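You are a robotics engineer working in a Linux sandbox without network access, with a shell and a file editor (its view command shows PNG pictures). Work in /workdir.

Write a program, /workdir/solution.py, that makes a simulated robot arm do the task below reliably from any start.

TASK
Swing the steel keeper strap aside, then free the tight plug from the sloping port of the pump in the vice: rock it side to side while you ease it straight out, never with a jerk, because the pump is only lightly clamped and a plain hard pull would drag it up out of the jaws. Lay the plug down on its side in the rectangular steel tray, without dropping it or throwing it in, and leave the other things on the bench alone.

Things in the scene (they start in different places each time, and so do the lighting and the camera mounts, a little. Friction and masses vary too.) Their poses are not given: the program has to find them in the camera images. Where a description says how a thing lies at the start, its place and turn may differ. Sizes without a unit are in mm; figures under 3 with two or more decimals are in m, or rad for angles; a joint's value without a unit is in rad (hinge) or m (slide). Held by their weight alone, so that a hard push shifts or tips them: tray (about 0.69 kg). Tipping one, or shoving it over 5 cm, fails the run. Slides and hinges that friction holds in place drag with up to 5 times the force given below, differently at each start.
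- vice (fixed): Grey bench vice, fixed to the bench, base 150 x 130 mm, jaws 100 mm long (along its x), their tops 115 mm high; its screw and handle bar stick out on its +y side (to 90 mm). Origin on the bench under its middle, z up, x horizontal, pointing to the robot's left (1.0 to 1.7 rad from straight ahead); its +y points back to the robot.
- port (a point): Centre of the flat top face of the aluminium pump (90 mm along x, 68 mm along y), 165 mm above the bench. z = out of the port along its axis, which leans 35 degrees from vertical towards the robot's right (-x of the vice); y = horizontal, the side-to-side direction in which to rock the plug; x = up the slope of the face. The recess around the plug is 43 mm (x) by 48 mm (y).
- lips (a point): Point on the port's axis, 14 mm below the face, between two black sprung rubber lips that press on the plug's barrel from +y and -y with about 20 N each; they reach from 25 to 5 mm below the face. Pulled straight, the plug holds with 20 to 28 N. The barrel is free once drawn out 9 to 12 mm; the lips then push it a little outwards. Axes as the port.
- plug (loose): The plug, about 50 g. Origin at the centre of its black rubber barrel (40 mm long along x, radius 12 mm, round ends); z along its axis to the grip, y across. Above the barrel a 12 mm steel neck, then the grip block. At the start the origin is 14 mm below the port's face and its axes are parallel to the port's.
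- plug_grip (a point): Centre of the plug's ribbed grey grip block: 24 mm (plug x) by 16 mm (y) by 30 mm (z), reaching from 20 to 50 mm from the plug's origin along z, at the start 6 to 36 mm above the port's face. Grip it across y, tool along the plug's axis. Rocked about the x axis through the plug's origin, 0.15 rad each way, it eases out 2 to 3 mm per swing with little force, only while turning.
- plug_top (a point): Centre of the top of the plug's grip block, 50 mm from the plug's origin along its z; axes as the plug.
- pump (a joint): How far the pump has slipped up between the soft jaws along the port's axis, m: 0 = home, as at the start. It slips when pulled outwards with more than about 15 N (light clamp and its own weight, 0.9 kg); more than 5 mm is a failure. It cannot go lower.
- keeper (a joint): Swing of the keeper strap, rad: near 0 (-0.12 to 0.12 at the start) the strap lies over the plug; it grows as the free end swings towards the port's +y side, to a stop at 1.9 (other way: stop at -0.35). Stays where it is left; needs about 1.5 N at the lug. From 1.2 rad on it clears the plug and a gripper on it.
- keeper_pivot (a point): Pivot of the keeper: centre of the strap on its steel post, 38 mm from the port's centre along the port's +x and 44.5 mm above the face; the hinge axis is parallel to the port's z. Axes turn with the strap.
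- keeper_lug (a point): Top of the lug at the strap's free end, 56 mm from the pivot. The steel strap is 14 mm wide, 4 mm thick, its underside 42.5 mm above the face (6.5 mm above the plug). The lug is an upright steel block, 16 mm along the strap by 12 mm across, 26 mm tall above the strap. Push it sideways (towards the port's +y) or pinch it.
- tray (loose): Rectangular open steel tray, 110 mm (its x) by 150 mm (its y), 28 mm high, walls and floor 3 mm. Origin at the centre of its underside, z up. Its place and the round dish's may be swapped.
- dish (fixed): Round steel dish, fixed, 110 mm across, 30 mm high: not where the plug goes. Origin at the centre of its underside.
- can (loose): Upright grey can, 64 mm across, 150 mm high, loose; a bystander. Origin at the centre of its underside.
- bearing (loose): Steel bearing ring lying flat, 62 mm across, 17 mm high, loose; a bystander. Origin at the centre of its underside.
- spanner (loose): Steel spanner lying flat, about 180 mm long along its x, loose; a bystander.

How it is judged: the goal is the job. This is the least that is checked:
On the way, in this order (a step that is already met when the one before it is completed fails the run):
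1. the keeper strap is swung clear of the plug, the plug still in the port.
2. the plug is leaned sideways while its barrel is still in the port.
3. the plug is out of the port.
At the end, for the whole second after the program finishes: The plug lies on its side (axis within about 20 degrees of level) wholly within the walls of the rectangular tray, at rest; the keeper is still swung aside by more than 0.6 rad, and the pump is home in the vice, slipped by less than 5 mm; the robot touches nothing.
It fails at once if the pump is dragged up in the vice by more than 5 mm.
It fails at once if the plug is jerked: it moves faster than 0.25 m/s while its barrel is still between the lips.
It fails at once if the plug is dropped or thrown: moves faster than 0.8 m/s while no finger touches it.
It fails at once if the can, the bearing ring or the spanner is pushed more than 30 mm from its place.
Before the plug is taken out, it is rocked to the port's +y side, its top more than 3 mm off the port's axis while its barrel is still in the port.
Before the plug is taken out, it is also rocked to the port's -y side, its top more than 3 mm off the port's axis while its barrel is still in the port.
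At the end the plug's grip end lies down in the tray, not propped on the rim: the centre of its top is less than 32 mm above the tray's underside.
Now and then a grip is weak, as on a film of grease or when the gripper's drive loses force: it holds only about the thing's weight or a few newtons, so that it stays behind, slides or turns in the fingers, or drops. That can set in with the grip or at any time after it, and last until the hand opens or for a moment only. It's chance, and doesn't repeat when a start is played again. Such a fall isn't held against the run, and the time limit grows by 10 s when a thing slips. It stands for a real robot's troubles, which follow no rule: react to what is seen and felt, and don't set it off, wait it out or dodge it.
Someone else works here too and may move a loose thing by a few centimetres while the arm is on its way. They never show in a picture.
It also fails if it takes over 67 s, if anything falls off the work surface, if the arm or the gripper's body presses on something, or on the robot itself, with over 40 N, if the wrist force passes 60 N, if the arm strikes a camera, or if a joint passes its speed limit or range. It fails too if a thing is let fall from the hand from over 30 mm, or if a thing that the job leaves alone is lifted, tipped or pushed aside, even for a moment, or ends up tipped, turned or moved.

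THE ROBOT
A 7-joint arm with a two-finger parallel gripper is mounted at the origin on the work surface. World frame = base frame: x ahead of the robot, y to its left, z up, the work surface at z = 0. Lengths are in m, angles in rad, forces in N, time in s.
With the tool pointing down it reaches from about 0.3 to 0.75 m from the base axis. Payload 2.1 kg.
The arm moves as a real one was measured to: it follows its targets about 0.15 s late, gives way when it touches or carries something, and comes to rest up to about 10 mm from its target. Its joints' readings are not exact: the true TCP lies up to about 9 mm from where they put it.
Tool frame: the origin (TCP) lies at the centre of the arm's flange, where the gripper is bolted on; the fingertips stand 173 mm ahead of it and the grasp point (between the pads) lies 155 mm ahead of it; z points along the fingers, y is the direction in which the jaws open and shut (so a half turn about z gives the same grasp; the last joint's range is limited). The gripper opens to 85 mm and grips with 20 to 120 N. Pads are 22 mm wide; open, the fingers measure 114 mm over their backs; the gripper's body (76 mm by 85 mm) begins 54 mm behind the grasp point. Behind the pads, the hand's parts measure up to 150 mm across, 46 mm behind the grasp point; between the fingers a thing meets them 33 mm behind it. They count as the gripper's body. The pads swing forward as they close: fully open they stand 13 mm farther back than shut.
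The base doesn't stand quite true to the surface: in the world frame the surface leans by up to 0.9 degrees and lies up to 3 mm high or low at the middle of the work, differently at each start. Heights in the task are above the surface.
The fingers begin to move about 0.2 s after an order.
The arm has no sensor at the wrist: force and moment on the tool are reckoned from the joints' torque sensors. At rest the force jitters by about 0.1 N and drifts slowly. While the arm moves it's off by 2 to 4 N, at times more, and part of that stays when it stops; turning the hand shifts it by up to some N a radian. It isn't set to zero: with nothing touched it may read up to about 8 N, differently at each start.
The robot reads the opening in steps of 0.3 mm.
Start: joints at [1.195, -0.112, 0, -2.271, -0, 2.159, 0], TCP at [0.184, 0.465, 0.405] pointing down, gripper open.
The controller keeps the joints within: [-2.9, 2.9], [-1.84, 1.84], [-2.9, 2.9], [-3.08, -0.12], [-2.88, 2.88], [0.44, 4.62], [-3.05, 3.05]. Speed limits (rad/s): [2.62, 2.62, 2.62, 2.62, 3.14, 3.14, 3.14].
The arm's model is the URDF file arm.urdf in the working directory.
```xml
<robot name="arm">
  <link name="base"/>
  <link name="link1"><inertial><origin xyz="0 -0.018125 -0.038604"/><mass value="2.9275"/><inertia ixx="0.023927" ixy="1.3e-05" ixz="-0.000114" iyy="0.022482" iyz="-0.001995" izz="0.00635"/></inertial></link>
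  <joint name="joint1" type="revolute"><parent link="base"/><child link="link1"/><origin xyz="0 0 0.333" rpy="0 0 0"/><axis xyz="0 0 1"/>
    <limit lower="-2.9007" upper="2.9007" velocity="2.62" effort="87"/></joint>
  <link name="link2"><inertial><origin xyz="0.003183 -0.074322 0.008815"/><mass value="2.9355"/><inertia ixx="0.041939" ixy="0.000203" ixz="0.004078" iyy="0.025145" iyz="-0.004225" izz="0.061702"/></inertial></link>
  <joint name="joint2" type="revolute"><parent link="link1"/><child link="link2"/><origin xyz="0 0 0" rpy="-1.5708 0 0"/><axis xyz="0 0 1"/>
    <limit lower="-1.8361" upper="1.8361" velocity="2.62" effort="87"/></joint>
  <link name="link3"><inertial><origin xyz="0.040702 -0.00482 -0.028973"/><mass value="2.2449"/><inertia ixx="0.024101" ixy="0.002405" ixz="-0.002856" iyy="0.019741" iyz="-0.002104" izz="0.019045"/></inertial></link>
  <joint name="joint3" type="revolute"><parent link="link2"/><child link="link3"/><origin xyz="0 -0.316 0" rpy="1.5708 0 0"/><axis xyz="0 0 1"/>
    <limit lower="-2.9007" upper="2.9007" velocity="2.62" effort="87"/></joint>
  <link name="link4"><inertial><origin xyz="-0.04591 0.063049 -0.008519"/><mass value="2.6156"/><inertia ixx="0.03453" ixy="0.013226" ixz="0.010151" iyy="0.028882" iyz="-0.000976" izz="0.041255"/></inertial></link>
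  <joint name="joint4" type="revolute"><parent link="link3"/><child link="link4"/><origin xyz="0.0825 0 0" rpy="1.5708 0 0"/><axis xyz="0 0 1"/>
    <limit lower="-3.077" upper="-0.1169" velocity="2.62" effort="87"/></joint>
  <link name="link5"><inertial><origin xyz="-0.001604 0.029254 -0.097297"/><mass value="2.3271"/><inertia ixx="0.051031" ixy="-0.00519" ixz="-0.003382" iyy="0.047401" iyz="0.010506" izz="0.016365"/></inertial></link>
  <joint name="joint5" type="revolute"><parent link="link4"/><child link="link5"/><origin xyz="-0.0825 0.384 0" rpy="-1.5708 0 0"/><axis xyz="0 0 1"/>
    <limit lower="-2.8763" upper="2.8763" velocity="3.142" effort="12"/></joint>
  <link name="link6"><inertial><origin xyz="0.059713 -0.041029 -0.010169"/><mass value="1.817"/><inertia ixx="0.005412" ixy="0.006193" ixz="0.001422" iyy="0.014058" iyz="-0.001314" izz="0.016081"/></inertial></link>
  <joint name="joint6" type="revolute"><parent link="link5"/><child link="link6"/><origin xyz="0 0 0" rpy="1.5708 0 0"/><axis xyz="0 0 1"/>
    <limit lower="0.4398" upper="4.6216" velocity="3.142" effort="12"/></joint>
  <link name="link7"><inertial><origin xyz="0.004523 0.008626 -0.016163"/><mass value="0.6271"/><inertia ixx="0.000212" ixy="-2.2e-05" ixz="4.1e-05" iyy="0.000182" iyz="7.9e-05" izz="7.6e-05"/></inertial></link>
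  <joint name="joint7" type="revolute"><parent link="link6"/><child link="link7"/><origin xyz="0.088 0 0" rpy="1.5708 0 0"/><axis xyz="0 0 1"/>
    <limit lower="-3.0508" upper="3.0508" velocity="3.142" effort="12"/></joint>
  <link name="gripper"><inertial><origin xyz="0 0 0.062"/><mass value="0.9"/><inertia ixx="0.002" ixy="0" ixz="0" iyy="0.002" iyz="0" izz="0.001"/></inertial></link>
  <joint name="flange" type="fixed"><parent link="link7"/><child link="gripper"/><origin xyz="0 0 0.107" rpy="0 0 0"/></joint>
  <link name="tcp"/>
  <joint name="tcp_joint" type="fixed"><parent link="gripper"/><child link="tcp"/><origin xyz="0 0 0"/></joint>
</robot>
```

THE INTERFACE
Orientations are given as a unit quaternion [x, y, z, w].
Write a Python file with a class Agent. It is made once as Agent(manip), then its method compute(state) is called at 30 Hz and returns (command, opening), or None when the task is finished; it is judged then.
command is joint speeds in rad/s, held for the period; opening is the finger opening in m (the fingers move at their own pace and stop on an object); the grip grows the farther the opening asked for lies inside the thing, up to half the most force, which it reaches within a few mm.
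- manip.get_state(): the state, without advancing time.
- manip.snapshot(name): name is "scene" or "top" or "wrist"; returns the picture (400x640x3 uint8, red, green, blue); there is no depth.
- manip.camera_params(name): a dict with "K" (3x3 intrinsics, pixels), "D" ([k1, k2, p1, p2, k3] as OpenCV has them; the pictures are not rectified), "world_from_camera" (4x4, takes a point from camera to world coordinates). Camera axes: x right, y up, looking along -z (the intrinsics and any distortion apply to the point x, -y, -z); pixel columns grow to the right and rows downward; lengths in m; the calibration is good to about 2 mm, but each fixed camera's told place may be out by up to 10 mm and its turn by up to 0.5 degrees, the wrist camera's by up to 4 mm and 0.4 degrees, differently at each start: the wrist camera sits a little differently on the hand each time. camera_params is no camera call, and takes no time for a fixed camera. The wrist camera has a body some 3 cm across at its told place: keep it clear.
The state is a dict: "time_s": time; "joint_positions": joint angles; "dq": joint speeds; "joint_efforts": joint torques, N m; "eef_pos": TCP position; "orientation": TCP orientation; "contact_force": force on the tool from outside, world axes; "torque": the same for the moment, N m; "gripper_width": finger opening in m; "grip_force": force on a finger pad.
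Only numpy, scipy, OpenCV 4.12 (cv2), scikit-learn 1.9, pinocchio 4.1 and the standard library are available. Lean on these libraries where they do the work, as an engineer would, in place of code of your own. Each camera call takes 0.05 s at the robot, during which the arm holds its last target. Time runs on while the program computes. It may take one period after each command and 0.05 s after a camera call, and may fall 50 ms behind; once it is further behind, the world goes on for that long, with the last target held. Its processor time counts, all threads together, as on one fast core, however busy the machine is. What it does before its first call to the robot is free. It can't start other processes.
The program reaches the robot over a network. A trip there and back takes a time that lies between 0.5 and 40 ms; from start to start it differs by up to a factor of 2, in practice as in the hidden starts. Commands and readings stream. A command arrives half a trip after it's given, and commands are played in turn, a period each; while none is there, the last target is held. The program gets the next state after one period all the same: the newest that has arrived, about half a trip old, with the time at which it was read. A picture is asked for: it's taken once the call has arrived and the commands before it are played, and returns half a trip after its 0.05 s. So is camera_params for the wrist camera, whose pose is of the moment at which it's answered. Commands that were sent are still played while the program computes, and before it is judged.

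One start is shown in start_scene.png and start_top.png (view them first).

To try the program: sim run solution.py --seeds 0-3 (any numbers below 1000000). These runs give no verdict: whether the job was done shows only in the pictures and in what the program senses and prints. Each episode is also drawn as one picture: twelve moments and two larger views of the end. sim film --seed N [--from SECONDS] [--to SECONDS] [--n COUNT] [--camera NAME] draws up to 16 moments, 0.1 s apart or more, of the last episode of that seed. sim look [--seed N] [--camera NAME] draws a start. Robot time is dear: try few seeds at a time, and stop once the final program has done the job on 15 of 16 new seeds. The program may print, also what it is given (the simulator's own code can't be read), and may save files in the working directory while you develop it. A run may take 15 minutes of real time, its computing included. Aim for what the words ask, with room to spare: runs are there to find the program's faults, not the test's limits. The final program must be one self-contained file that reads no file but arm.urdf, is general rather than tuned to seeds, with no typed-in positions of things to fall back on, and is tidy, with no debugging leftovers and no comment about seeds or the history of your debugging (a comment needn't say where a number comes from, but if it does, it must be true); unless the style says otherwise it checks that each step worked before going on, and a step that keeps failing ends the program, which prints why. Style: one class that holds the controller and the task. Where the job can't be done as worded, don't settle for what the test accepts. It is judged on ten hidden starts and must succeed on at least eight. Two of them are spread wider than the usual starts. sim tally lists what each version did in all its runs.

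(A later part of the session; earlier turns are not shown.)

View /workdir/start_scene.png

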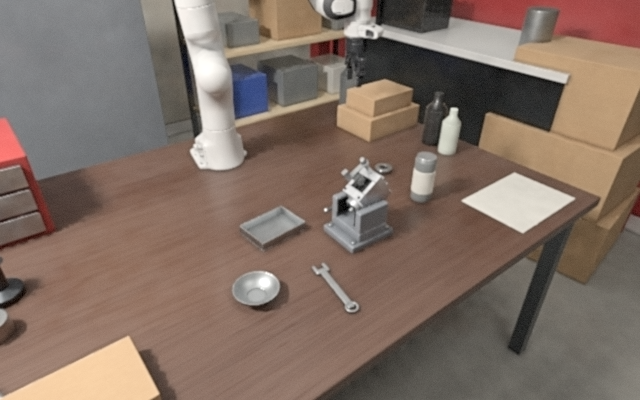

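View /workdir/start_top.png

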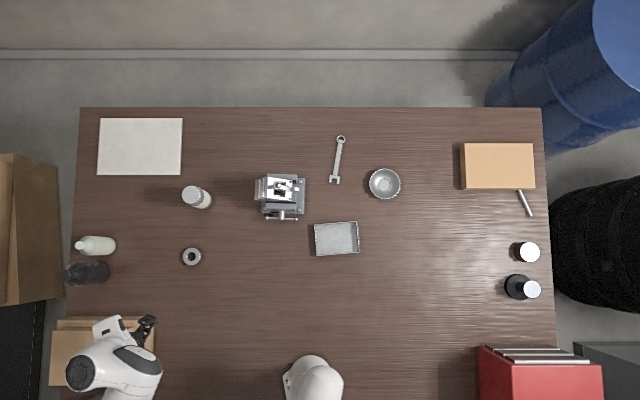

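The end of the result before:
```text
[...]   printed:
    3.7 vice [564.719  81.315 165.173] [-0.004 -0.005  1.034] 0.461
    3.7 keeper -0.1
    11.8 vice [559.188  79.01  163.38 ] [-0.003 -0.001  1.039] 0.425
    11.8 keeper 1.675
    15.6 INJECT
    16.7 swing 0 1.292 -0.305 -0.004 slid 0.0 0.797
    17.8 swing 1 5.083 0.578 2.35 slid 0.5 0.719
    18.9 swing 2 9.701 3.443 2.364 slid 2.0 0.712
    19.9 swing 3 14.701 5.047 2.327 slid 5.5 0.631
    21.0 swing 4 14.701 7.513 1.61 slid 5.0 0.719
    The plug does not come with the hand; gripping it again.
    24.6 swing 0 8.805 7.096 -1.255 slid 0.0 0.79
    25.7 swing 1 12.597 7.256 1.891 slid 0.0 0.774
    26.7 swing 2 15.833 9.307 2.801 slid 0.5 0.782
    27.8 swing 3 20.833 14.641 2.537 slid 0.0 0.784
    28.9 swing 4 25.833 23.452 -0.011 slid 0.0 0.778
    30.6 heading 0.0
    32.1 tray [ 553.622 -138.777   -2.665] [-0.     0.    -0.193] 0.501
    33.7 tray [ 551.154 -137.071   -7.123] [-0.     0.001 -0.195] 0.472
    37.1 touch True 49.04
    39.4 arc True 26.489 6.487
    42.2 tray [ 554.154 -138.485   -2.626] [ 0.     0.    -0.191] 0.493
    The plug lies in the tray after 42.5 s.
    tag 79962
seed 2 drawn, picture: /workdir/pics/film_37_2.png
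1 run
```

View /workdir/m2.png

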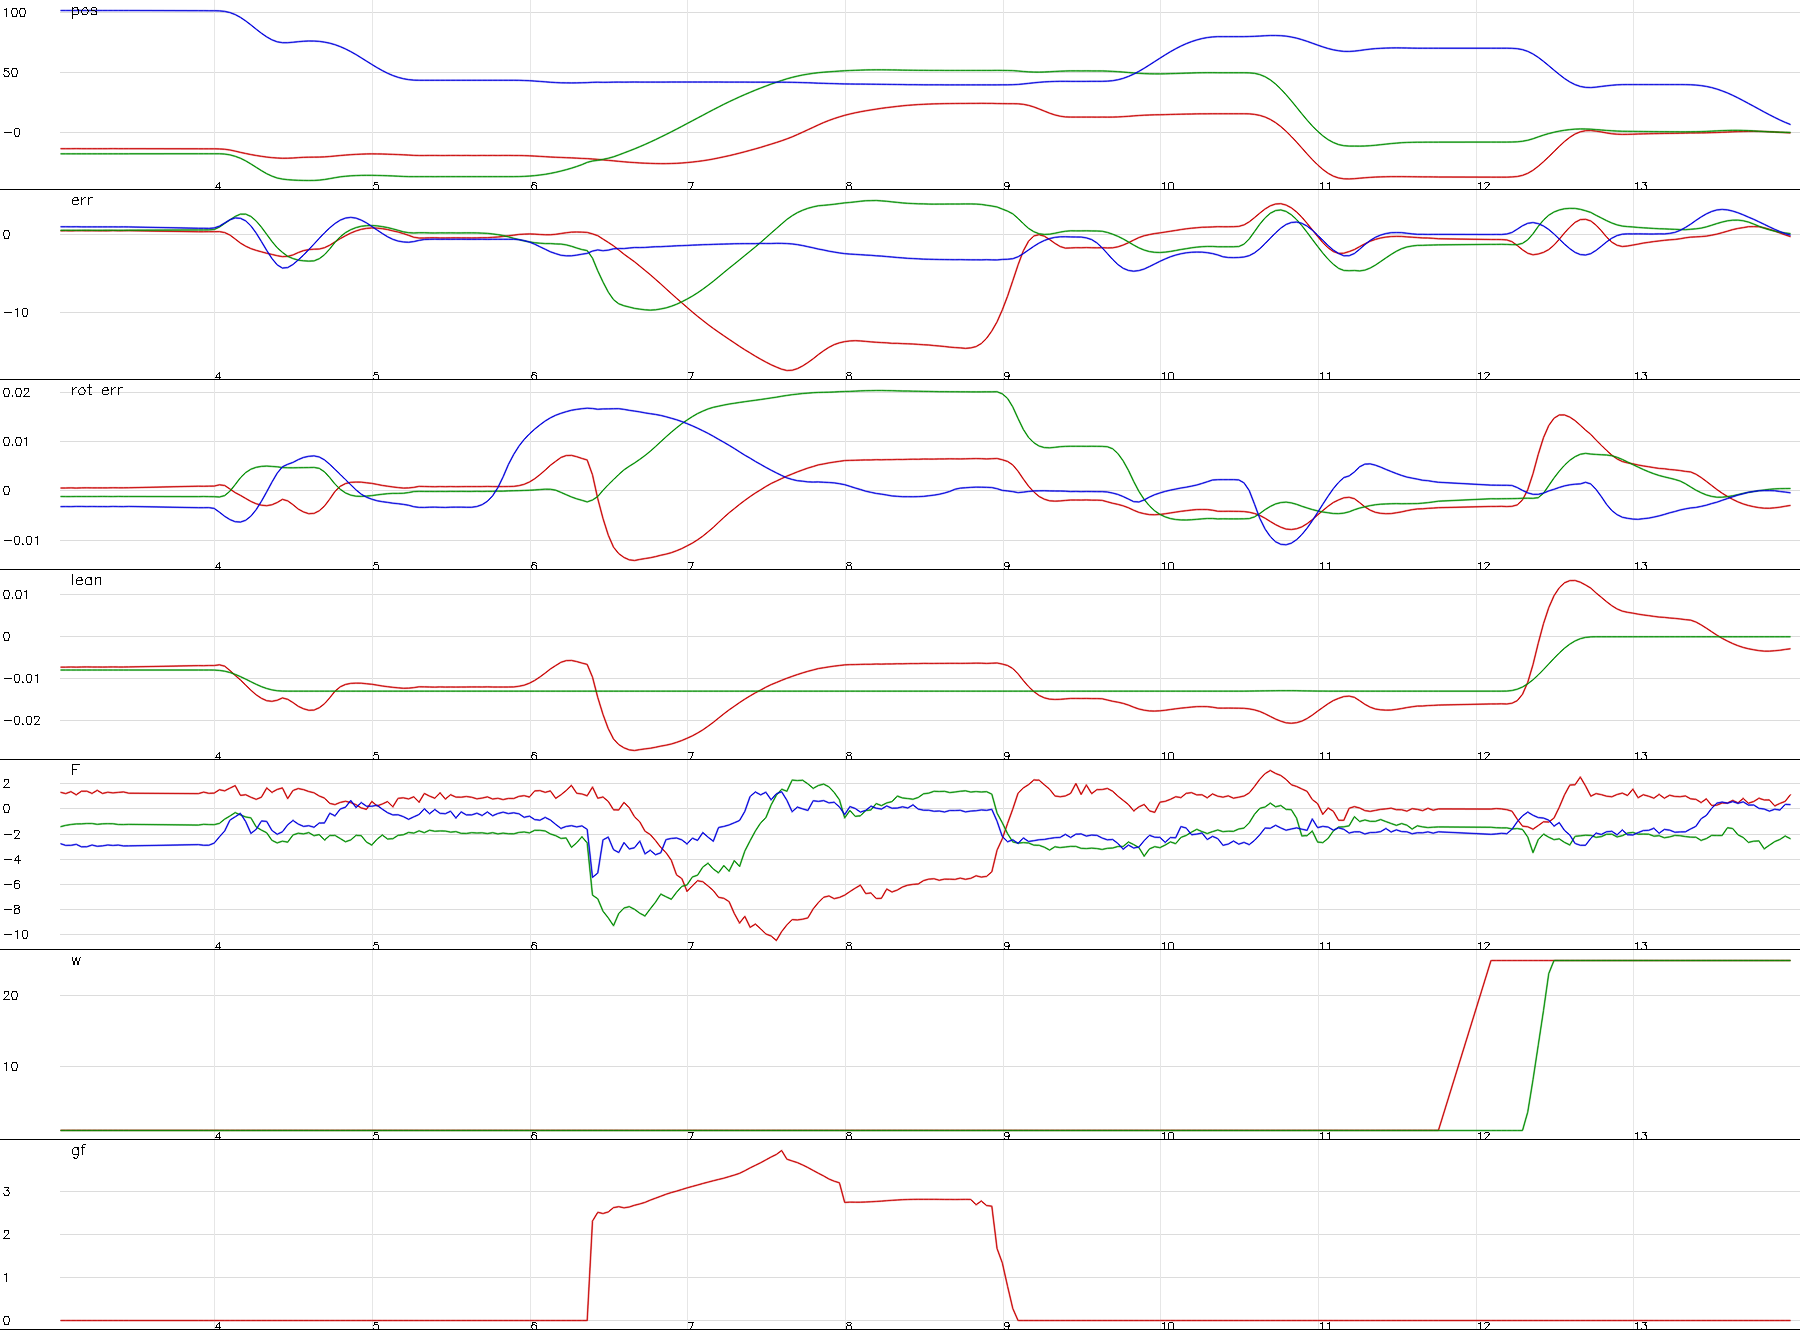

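```bash
cd /workdir; grep -n -i -E 'say|seed|todo|like=|pickle|ok=' solution.py; awk 'length>120' solution.py; md5sum solution.py; sim run solution.py --seeds 2000-2007 | grep -v -e drawn -e printed
```

```text
2d482b5d461a9e8764713d6084a3fede  solution.py
seed 2000: ran (38.88 s, 1.7 s of it while the program computed)
  peaks (forces smoothed over 0.04 s; joint_speed as a share of its limit): {'wrist_N': 11.31, 'joint_speed': 0.37}; upsets: ['tray was moved 18 mm at 25.7 s']
    The plug lies in the tray after 37.4 s.
seed 2001: ran (37.98 s, 1.71 s of it while the program computed)
  peaks (forces smoothed over 0.04 s; joint_speed as a share of its limit): {'wrist_N': 11.68, 'joint_speed': 0.42}
    The plug lies in the tray after 36.5 s.
seed 2002: ran (45.03 s, 1.69 s of it while the program computed)
  peaks (forces smoothed over 0.04 s; joint_speed as a share of its limit): {'wrist_N': 8.89, 'joint_speed': 0.36}
    The plug does not come with the hand; gripping it again.
    The plug lies in the tray after 43.5 s.
seed 2003: ran (40.13 s, 1.68 s of it while the program computed)
  peaks (forces smoothed over 0.04 s; joint_speed as a share of its limit): {'wrist_N': 10.84, 'joint_speed': 0.36}
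    The plug lies in the tray after 38.6 s.
seed 2004: ran (39.46 s, 1.69 s of it while the program computed)
  peaks (forces smoothed over 0.04 s; joint_speed as a share of its limit): {'wrist_N': 6.29, 'joint_speed': 0.41}; upsets: ['tray was moved 35 mm at 26.1 s']
    The plug lies in the tray after 37.9 s.
seed 2005: ran (40.45 s, 1.72 s of it while the program computed)
  peaks (forces smoothed over 0.04 s; joint_speed as a share of its limit): {'wrist_N': 9.98, 'joint_speed': 0.34}; upsets: ['tray was moved 27 mm at 27.0 s']
    The plug lies in the tray after 38.9 s.
seed 2006: ran (40.27 s, 1.73 s of it while the program computed)
  peaks (forces smoothed over 0.04 s; joint_speed as a share of its limit): {'wrist_N': 6.48, 'joint_speed': 0.35}; upsets: ['tray was moved 24 mm at 27.5 s']
    The plug lies in the tray after 38.8 s.
seed 2007: ran (39.57 s, 1.68 s of it while the program computed)
  peaks (forces smoothed over 0.04 s; joint_speed as a share of its limit): {'wrist_N': 9.64, 'joint_speed': 0.4}; upsets: ['tray was moved 34 mm at 26.1 s']
    The plug lies in the tray after 38.0 s.
8 run
```

```bash
cd /workdir; sim film --seed 2002 --from 15.5 --to 30.5 --n 16 --camera wrist | tee f.txt; cp $(grep -o '/workdir.*png' f.txt) m2.png; sim run solution.py --seeds 2008-2015 | grep -v -e drawn -e printed; python - <<'E'
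import cv2,glob,numpy as np
o=[]
for s in range(2000,2016):
    im=cv2.imread(sorted(glob.glob(f'pics/film_*_{s}.png'))[-1])[675:]
    a=np.hstack([im[40:340,220:440],im[110:410,700:1100]]);cv2.putText(a,str(s),(4,18),0,.6,(0,255,255),2);o.append(a)
o+=[o[0]*0]*2
cv2.imwrite('m.png',np.vstack([np.hstack(o[i:i+3]) for i in range(0,18,3)]))
E
sim tally | tail -2; md5sum solution.py
```

View /workdir/m.png

View /workdir/m2.png

```text
picture: /workdir/pics/part_2_2002.png
seed 2008: ran (38.74 s, 1.72 s of it while the program computed)
  peaks (forces smoothed over 0.04 s; joint_speed as a share of its limit): {'wrist_N': 6.66, 'joint_speed': 0.38}
    The plug lies in the tray after 37.2 s.
seed 2009: ran (39.18 s, 1.74 s of it while the program computed)
  peaks (forces smoothed over 0.04 s; joint_speed as a share of its limit): {'wrist_N': 8.81, 'joint_speed': 0.37}; upsets: ['tray was moved 31 mm at 26.4 s']
    The plug lies in the tray after 37.7 s.
seed 2010: ran (38.71 s, 1.72 s of it while the program computed)
  peaks (forces smoothed over 0.04 s; joint_speed as a share of its limit): {'wrist_N': 10.04, 'joint_speed': 0.37}
    The plug lies in the tray after 37.2 s.
seed 2011: ran (40.48 s, 1.78 s of it while the program computed)
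  peaks (forces smoothed over 0.04 s; joint_speed as a share of its limit): {'wrist_N': 10.22, 'joint_speed': 0.35}; upsets: ['tray was moved 30 mm at 27.8 s']
    The plug lies in the tray after 39.0 s.
seed 2012: ran (39.38 s, 1.76 s of it while the program computed)
  peaks (forces smoothed over 0.04 s; joint_speed as a share of its limit): {'wrist_N': 10.1, 'joint_speed': 0.37}
    The plug lies in the tray after 37.9 s.
seed 2013: ran (38.18 s, 1.72 s of it while the program computed)
  peaks (forces smoothed over 0.04 s; joint_speed as a share of its limit): {'wrist_N': 8.27, 'joint_speed': 0.39}; upsets: ['tray was moved 24 mm at 6.3 s']
    The plug lies in the tray after 36.7 s.
seed 2014: ran (38.84 s, 1.68 s of it while the program computed)
  peaks (forces smoothed over 0.04 s; joint_speed as a share of its limit): {'wrist_N': 9.88, 'joint_speed': 0.36}; upsets: ['tray was moved 28 mm at 25.8 s']
    The plug lies in the tray after 37.3 s.
seed 2015: ran (39.23 s, 1.73 s of it while the program computed)
  peaks (forces smoothed over 0.04 s; joint_speed as a share of its limit): {'wrist_N': 8.43, 'joint_speed': 0.36}; upsets: ['tray was moved 31 mm at 25.9 s']
    The plug lies in the tray after 37.7 s.
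8 run
version 15, dev_weak.py: 1 runs, on seeds 2; peak wrist force 10 N, highest fall 0 mm, largest shift of a thing to be left alone 0 mm
version 16, solution.py as it stands: 16 runs, on seeds 2000-2015; peak wrist force 12 N, highest fall 0 mm, largest shift of a thing to be left alone 0 mm
2d482b5d461a9e8764713d6084a3fede  solution.py
```

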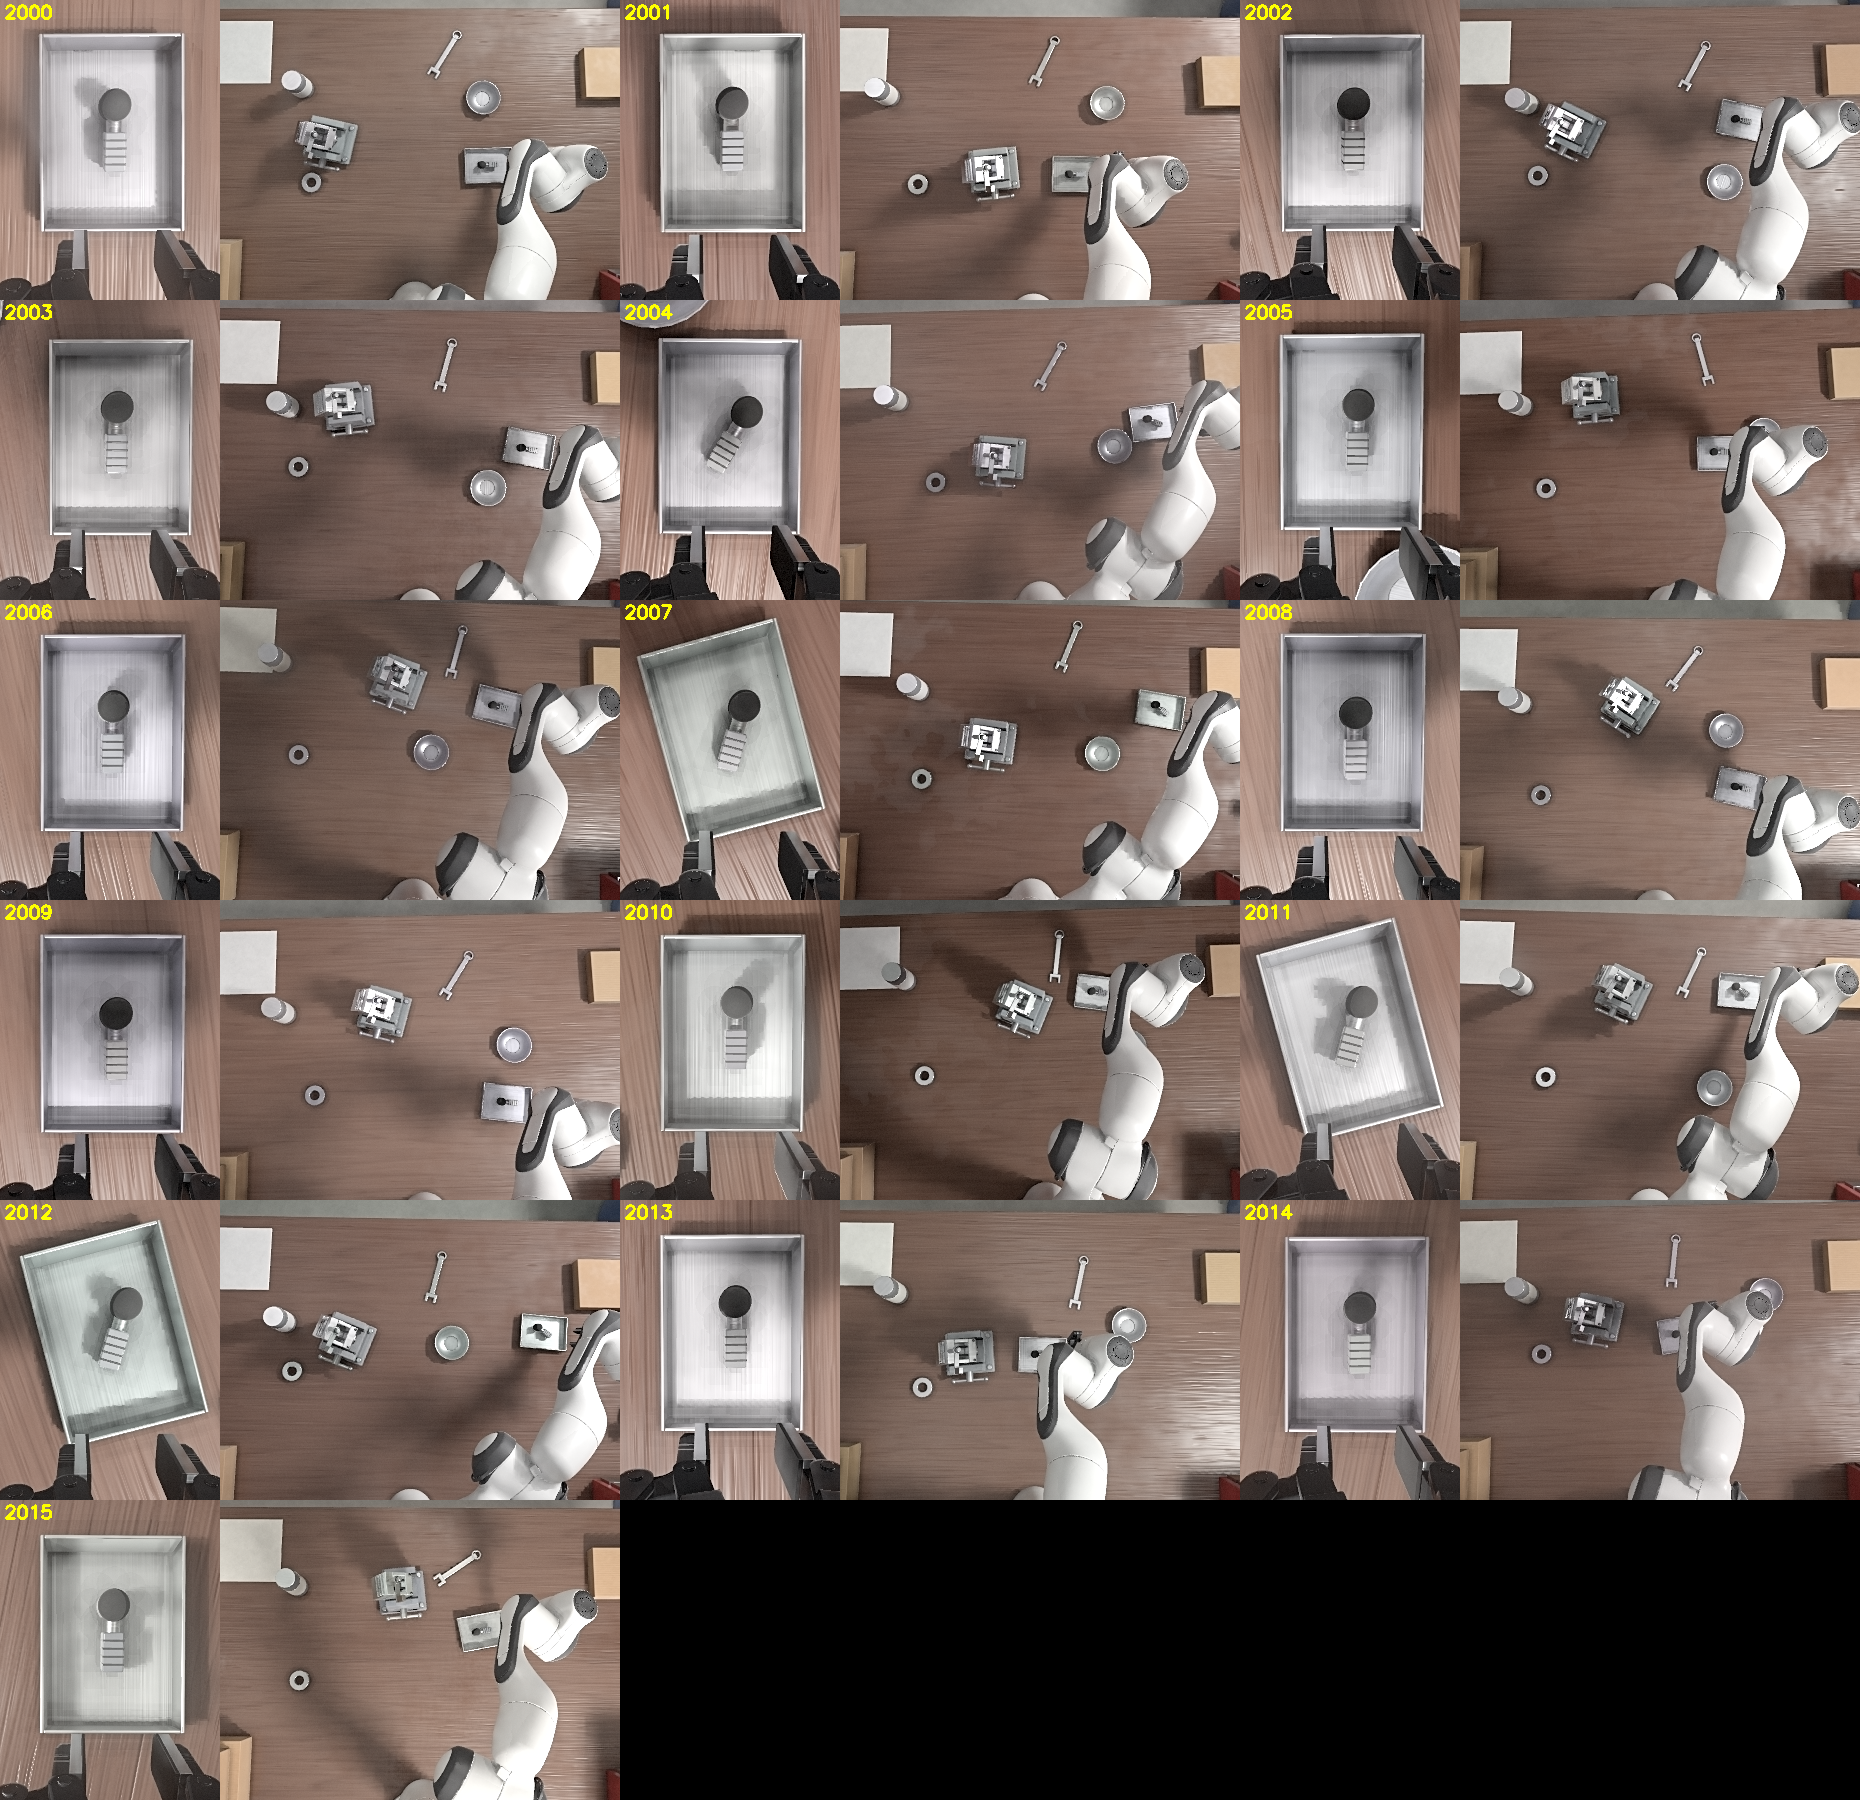

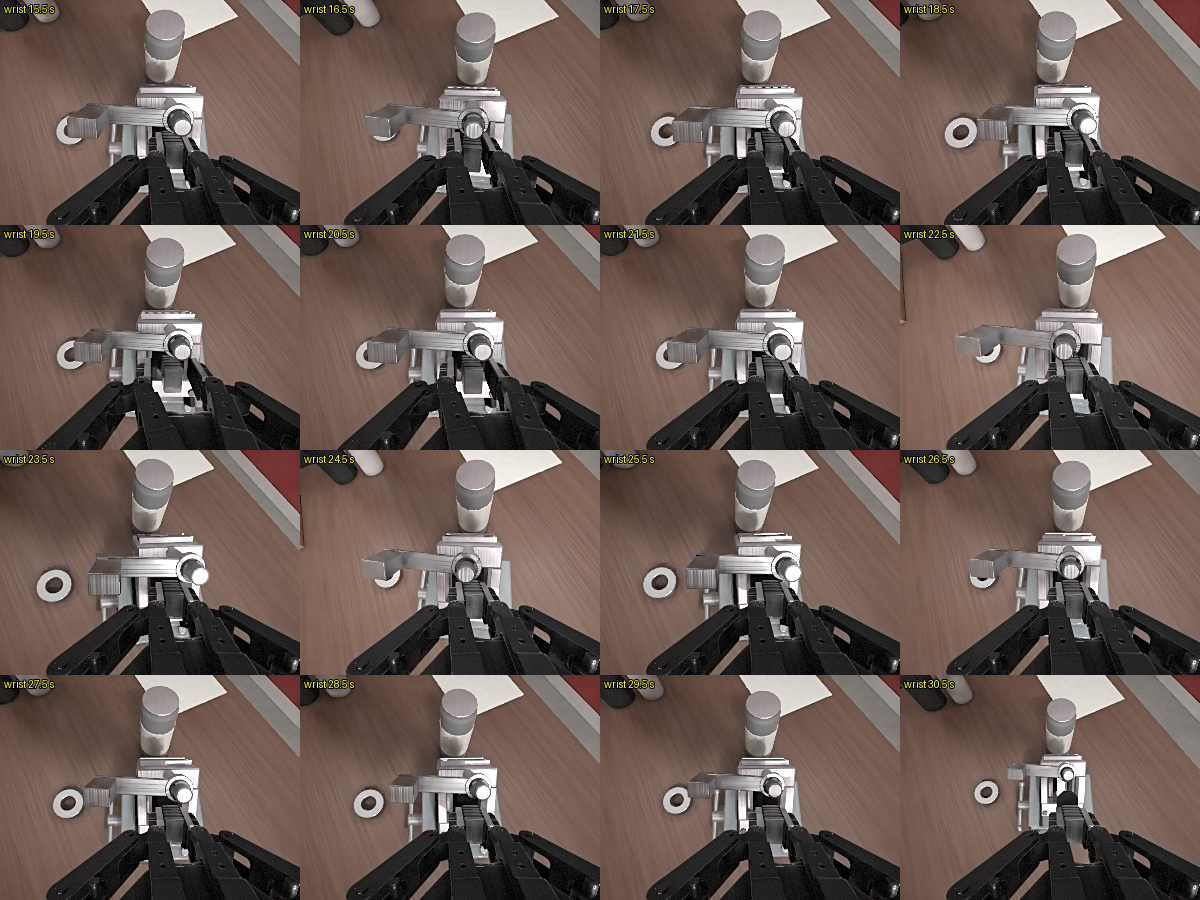

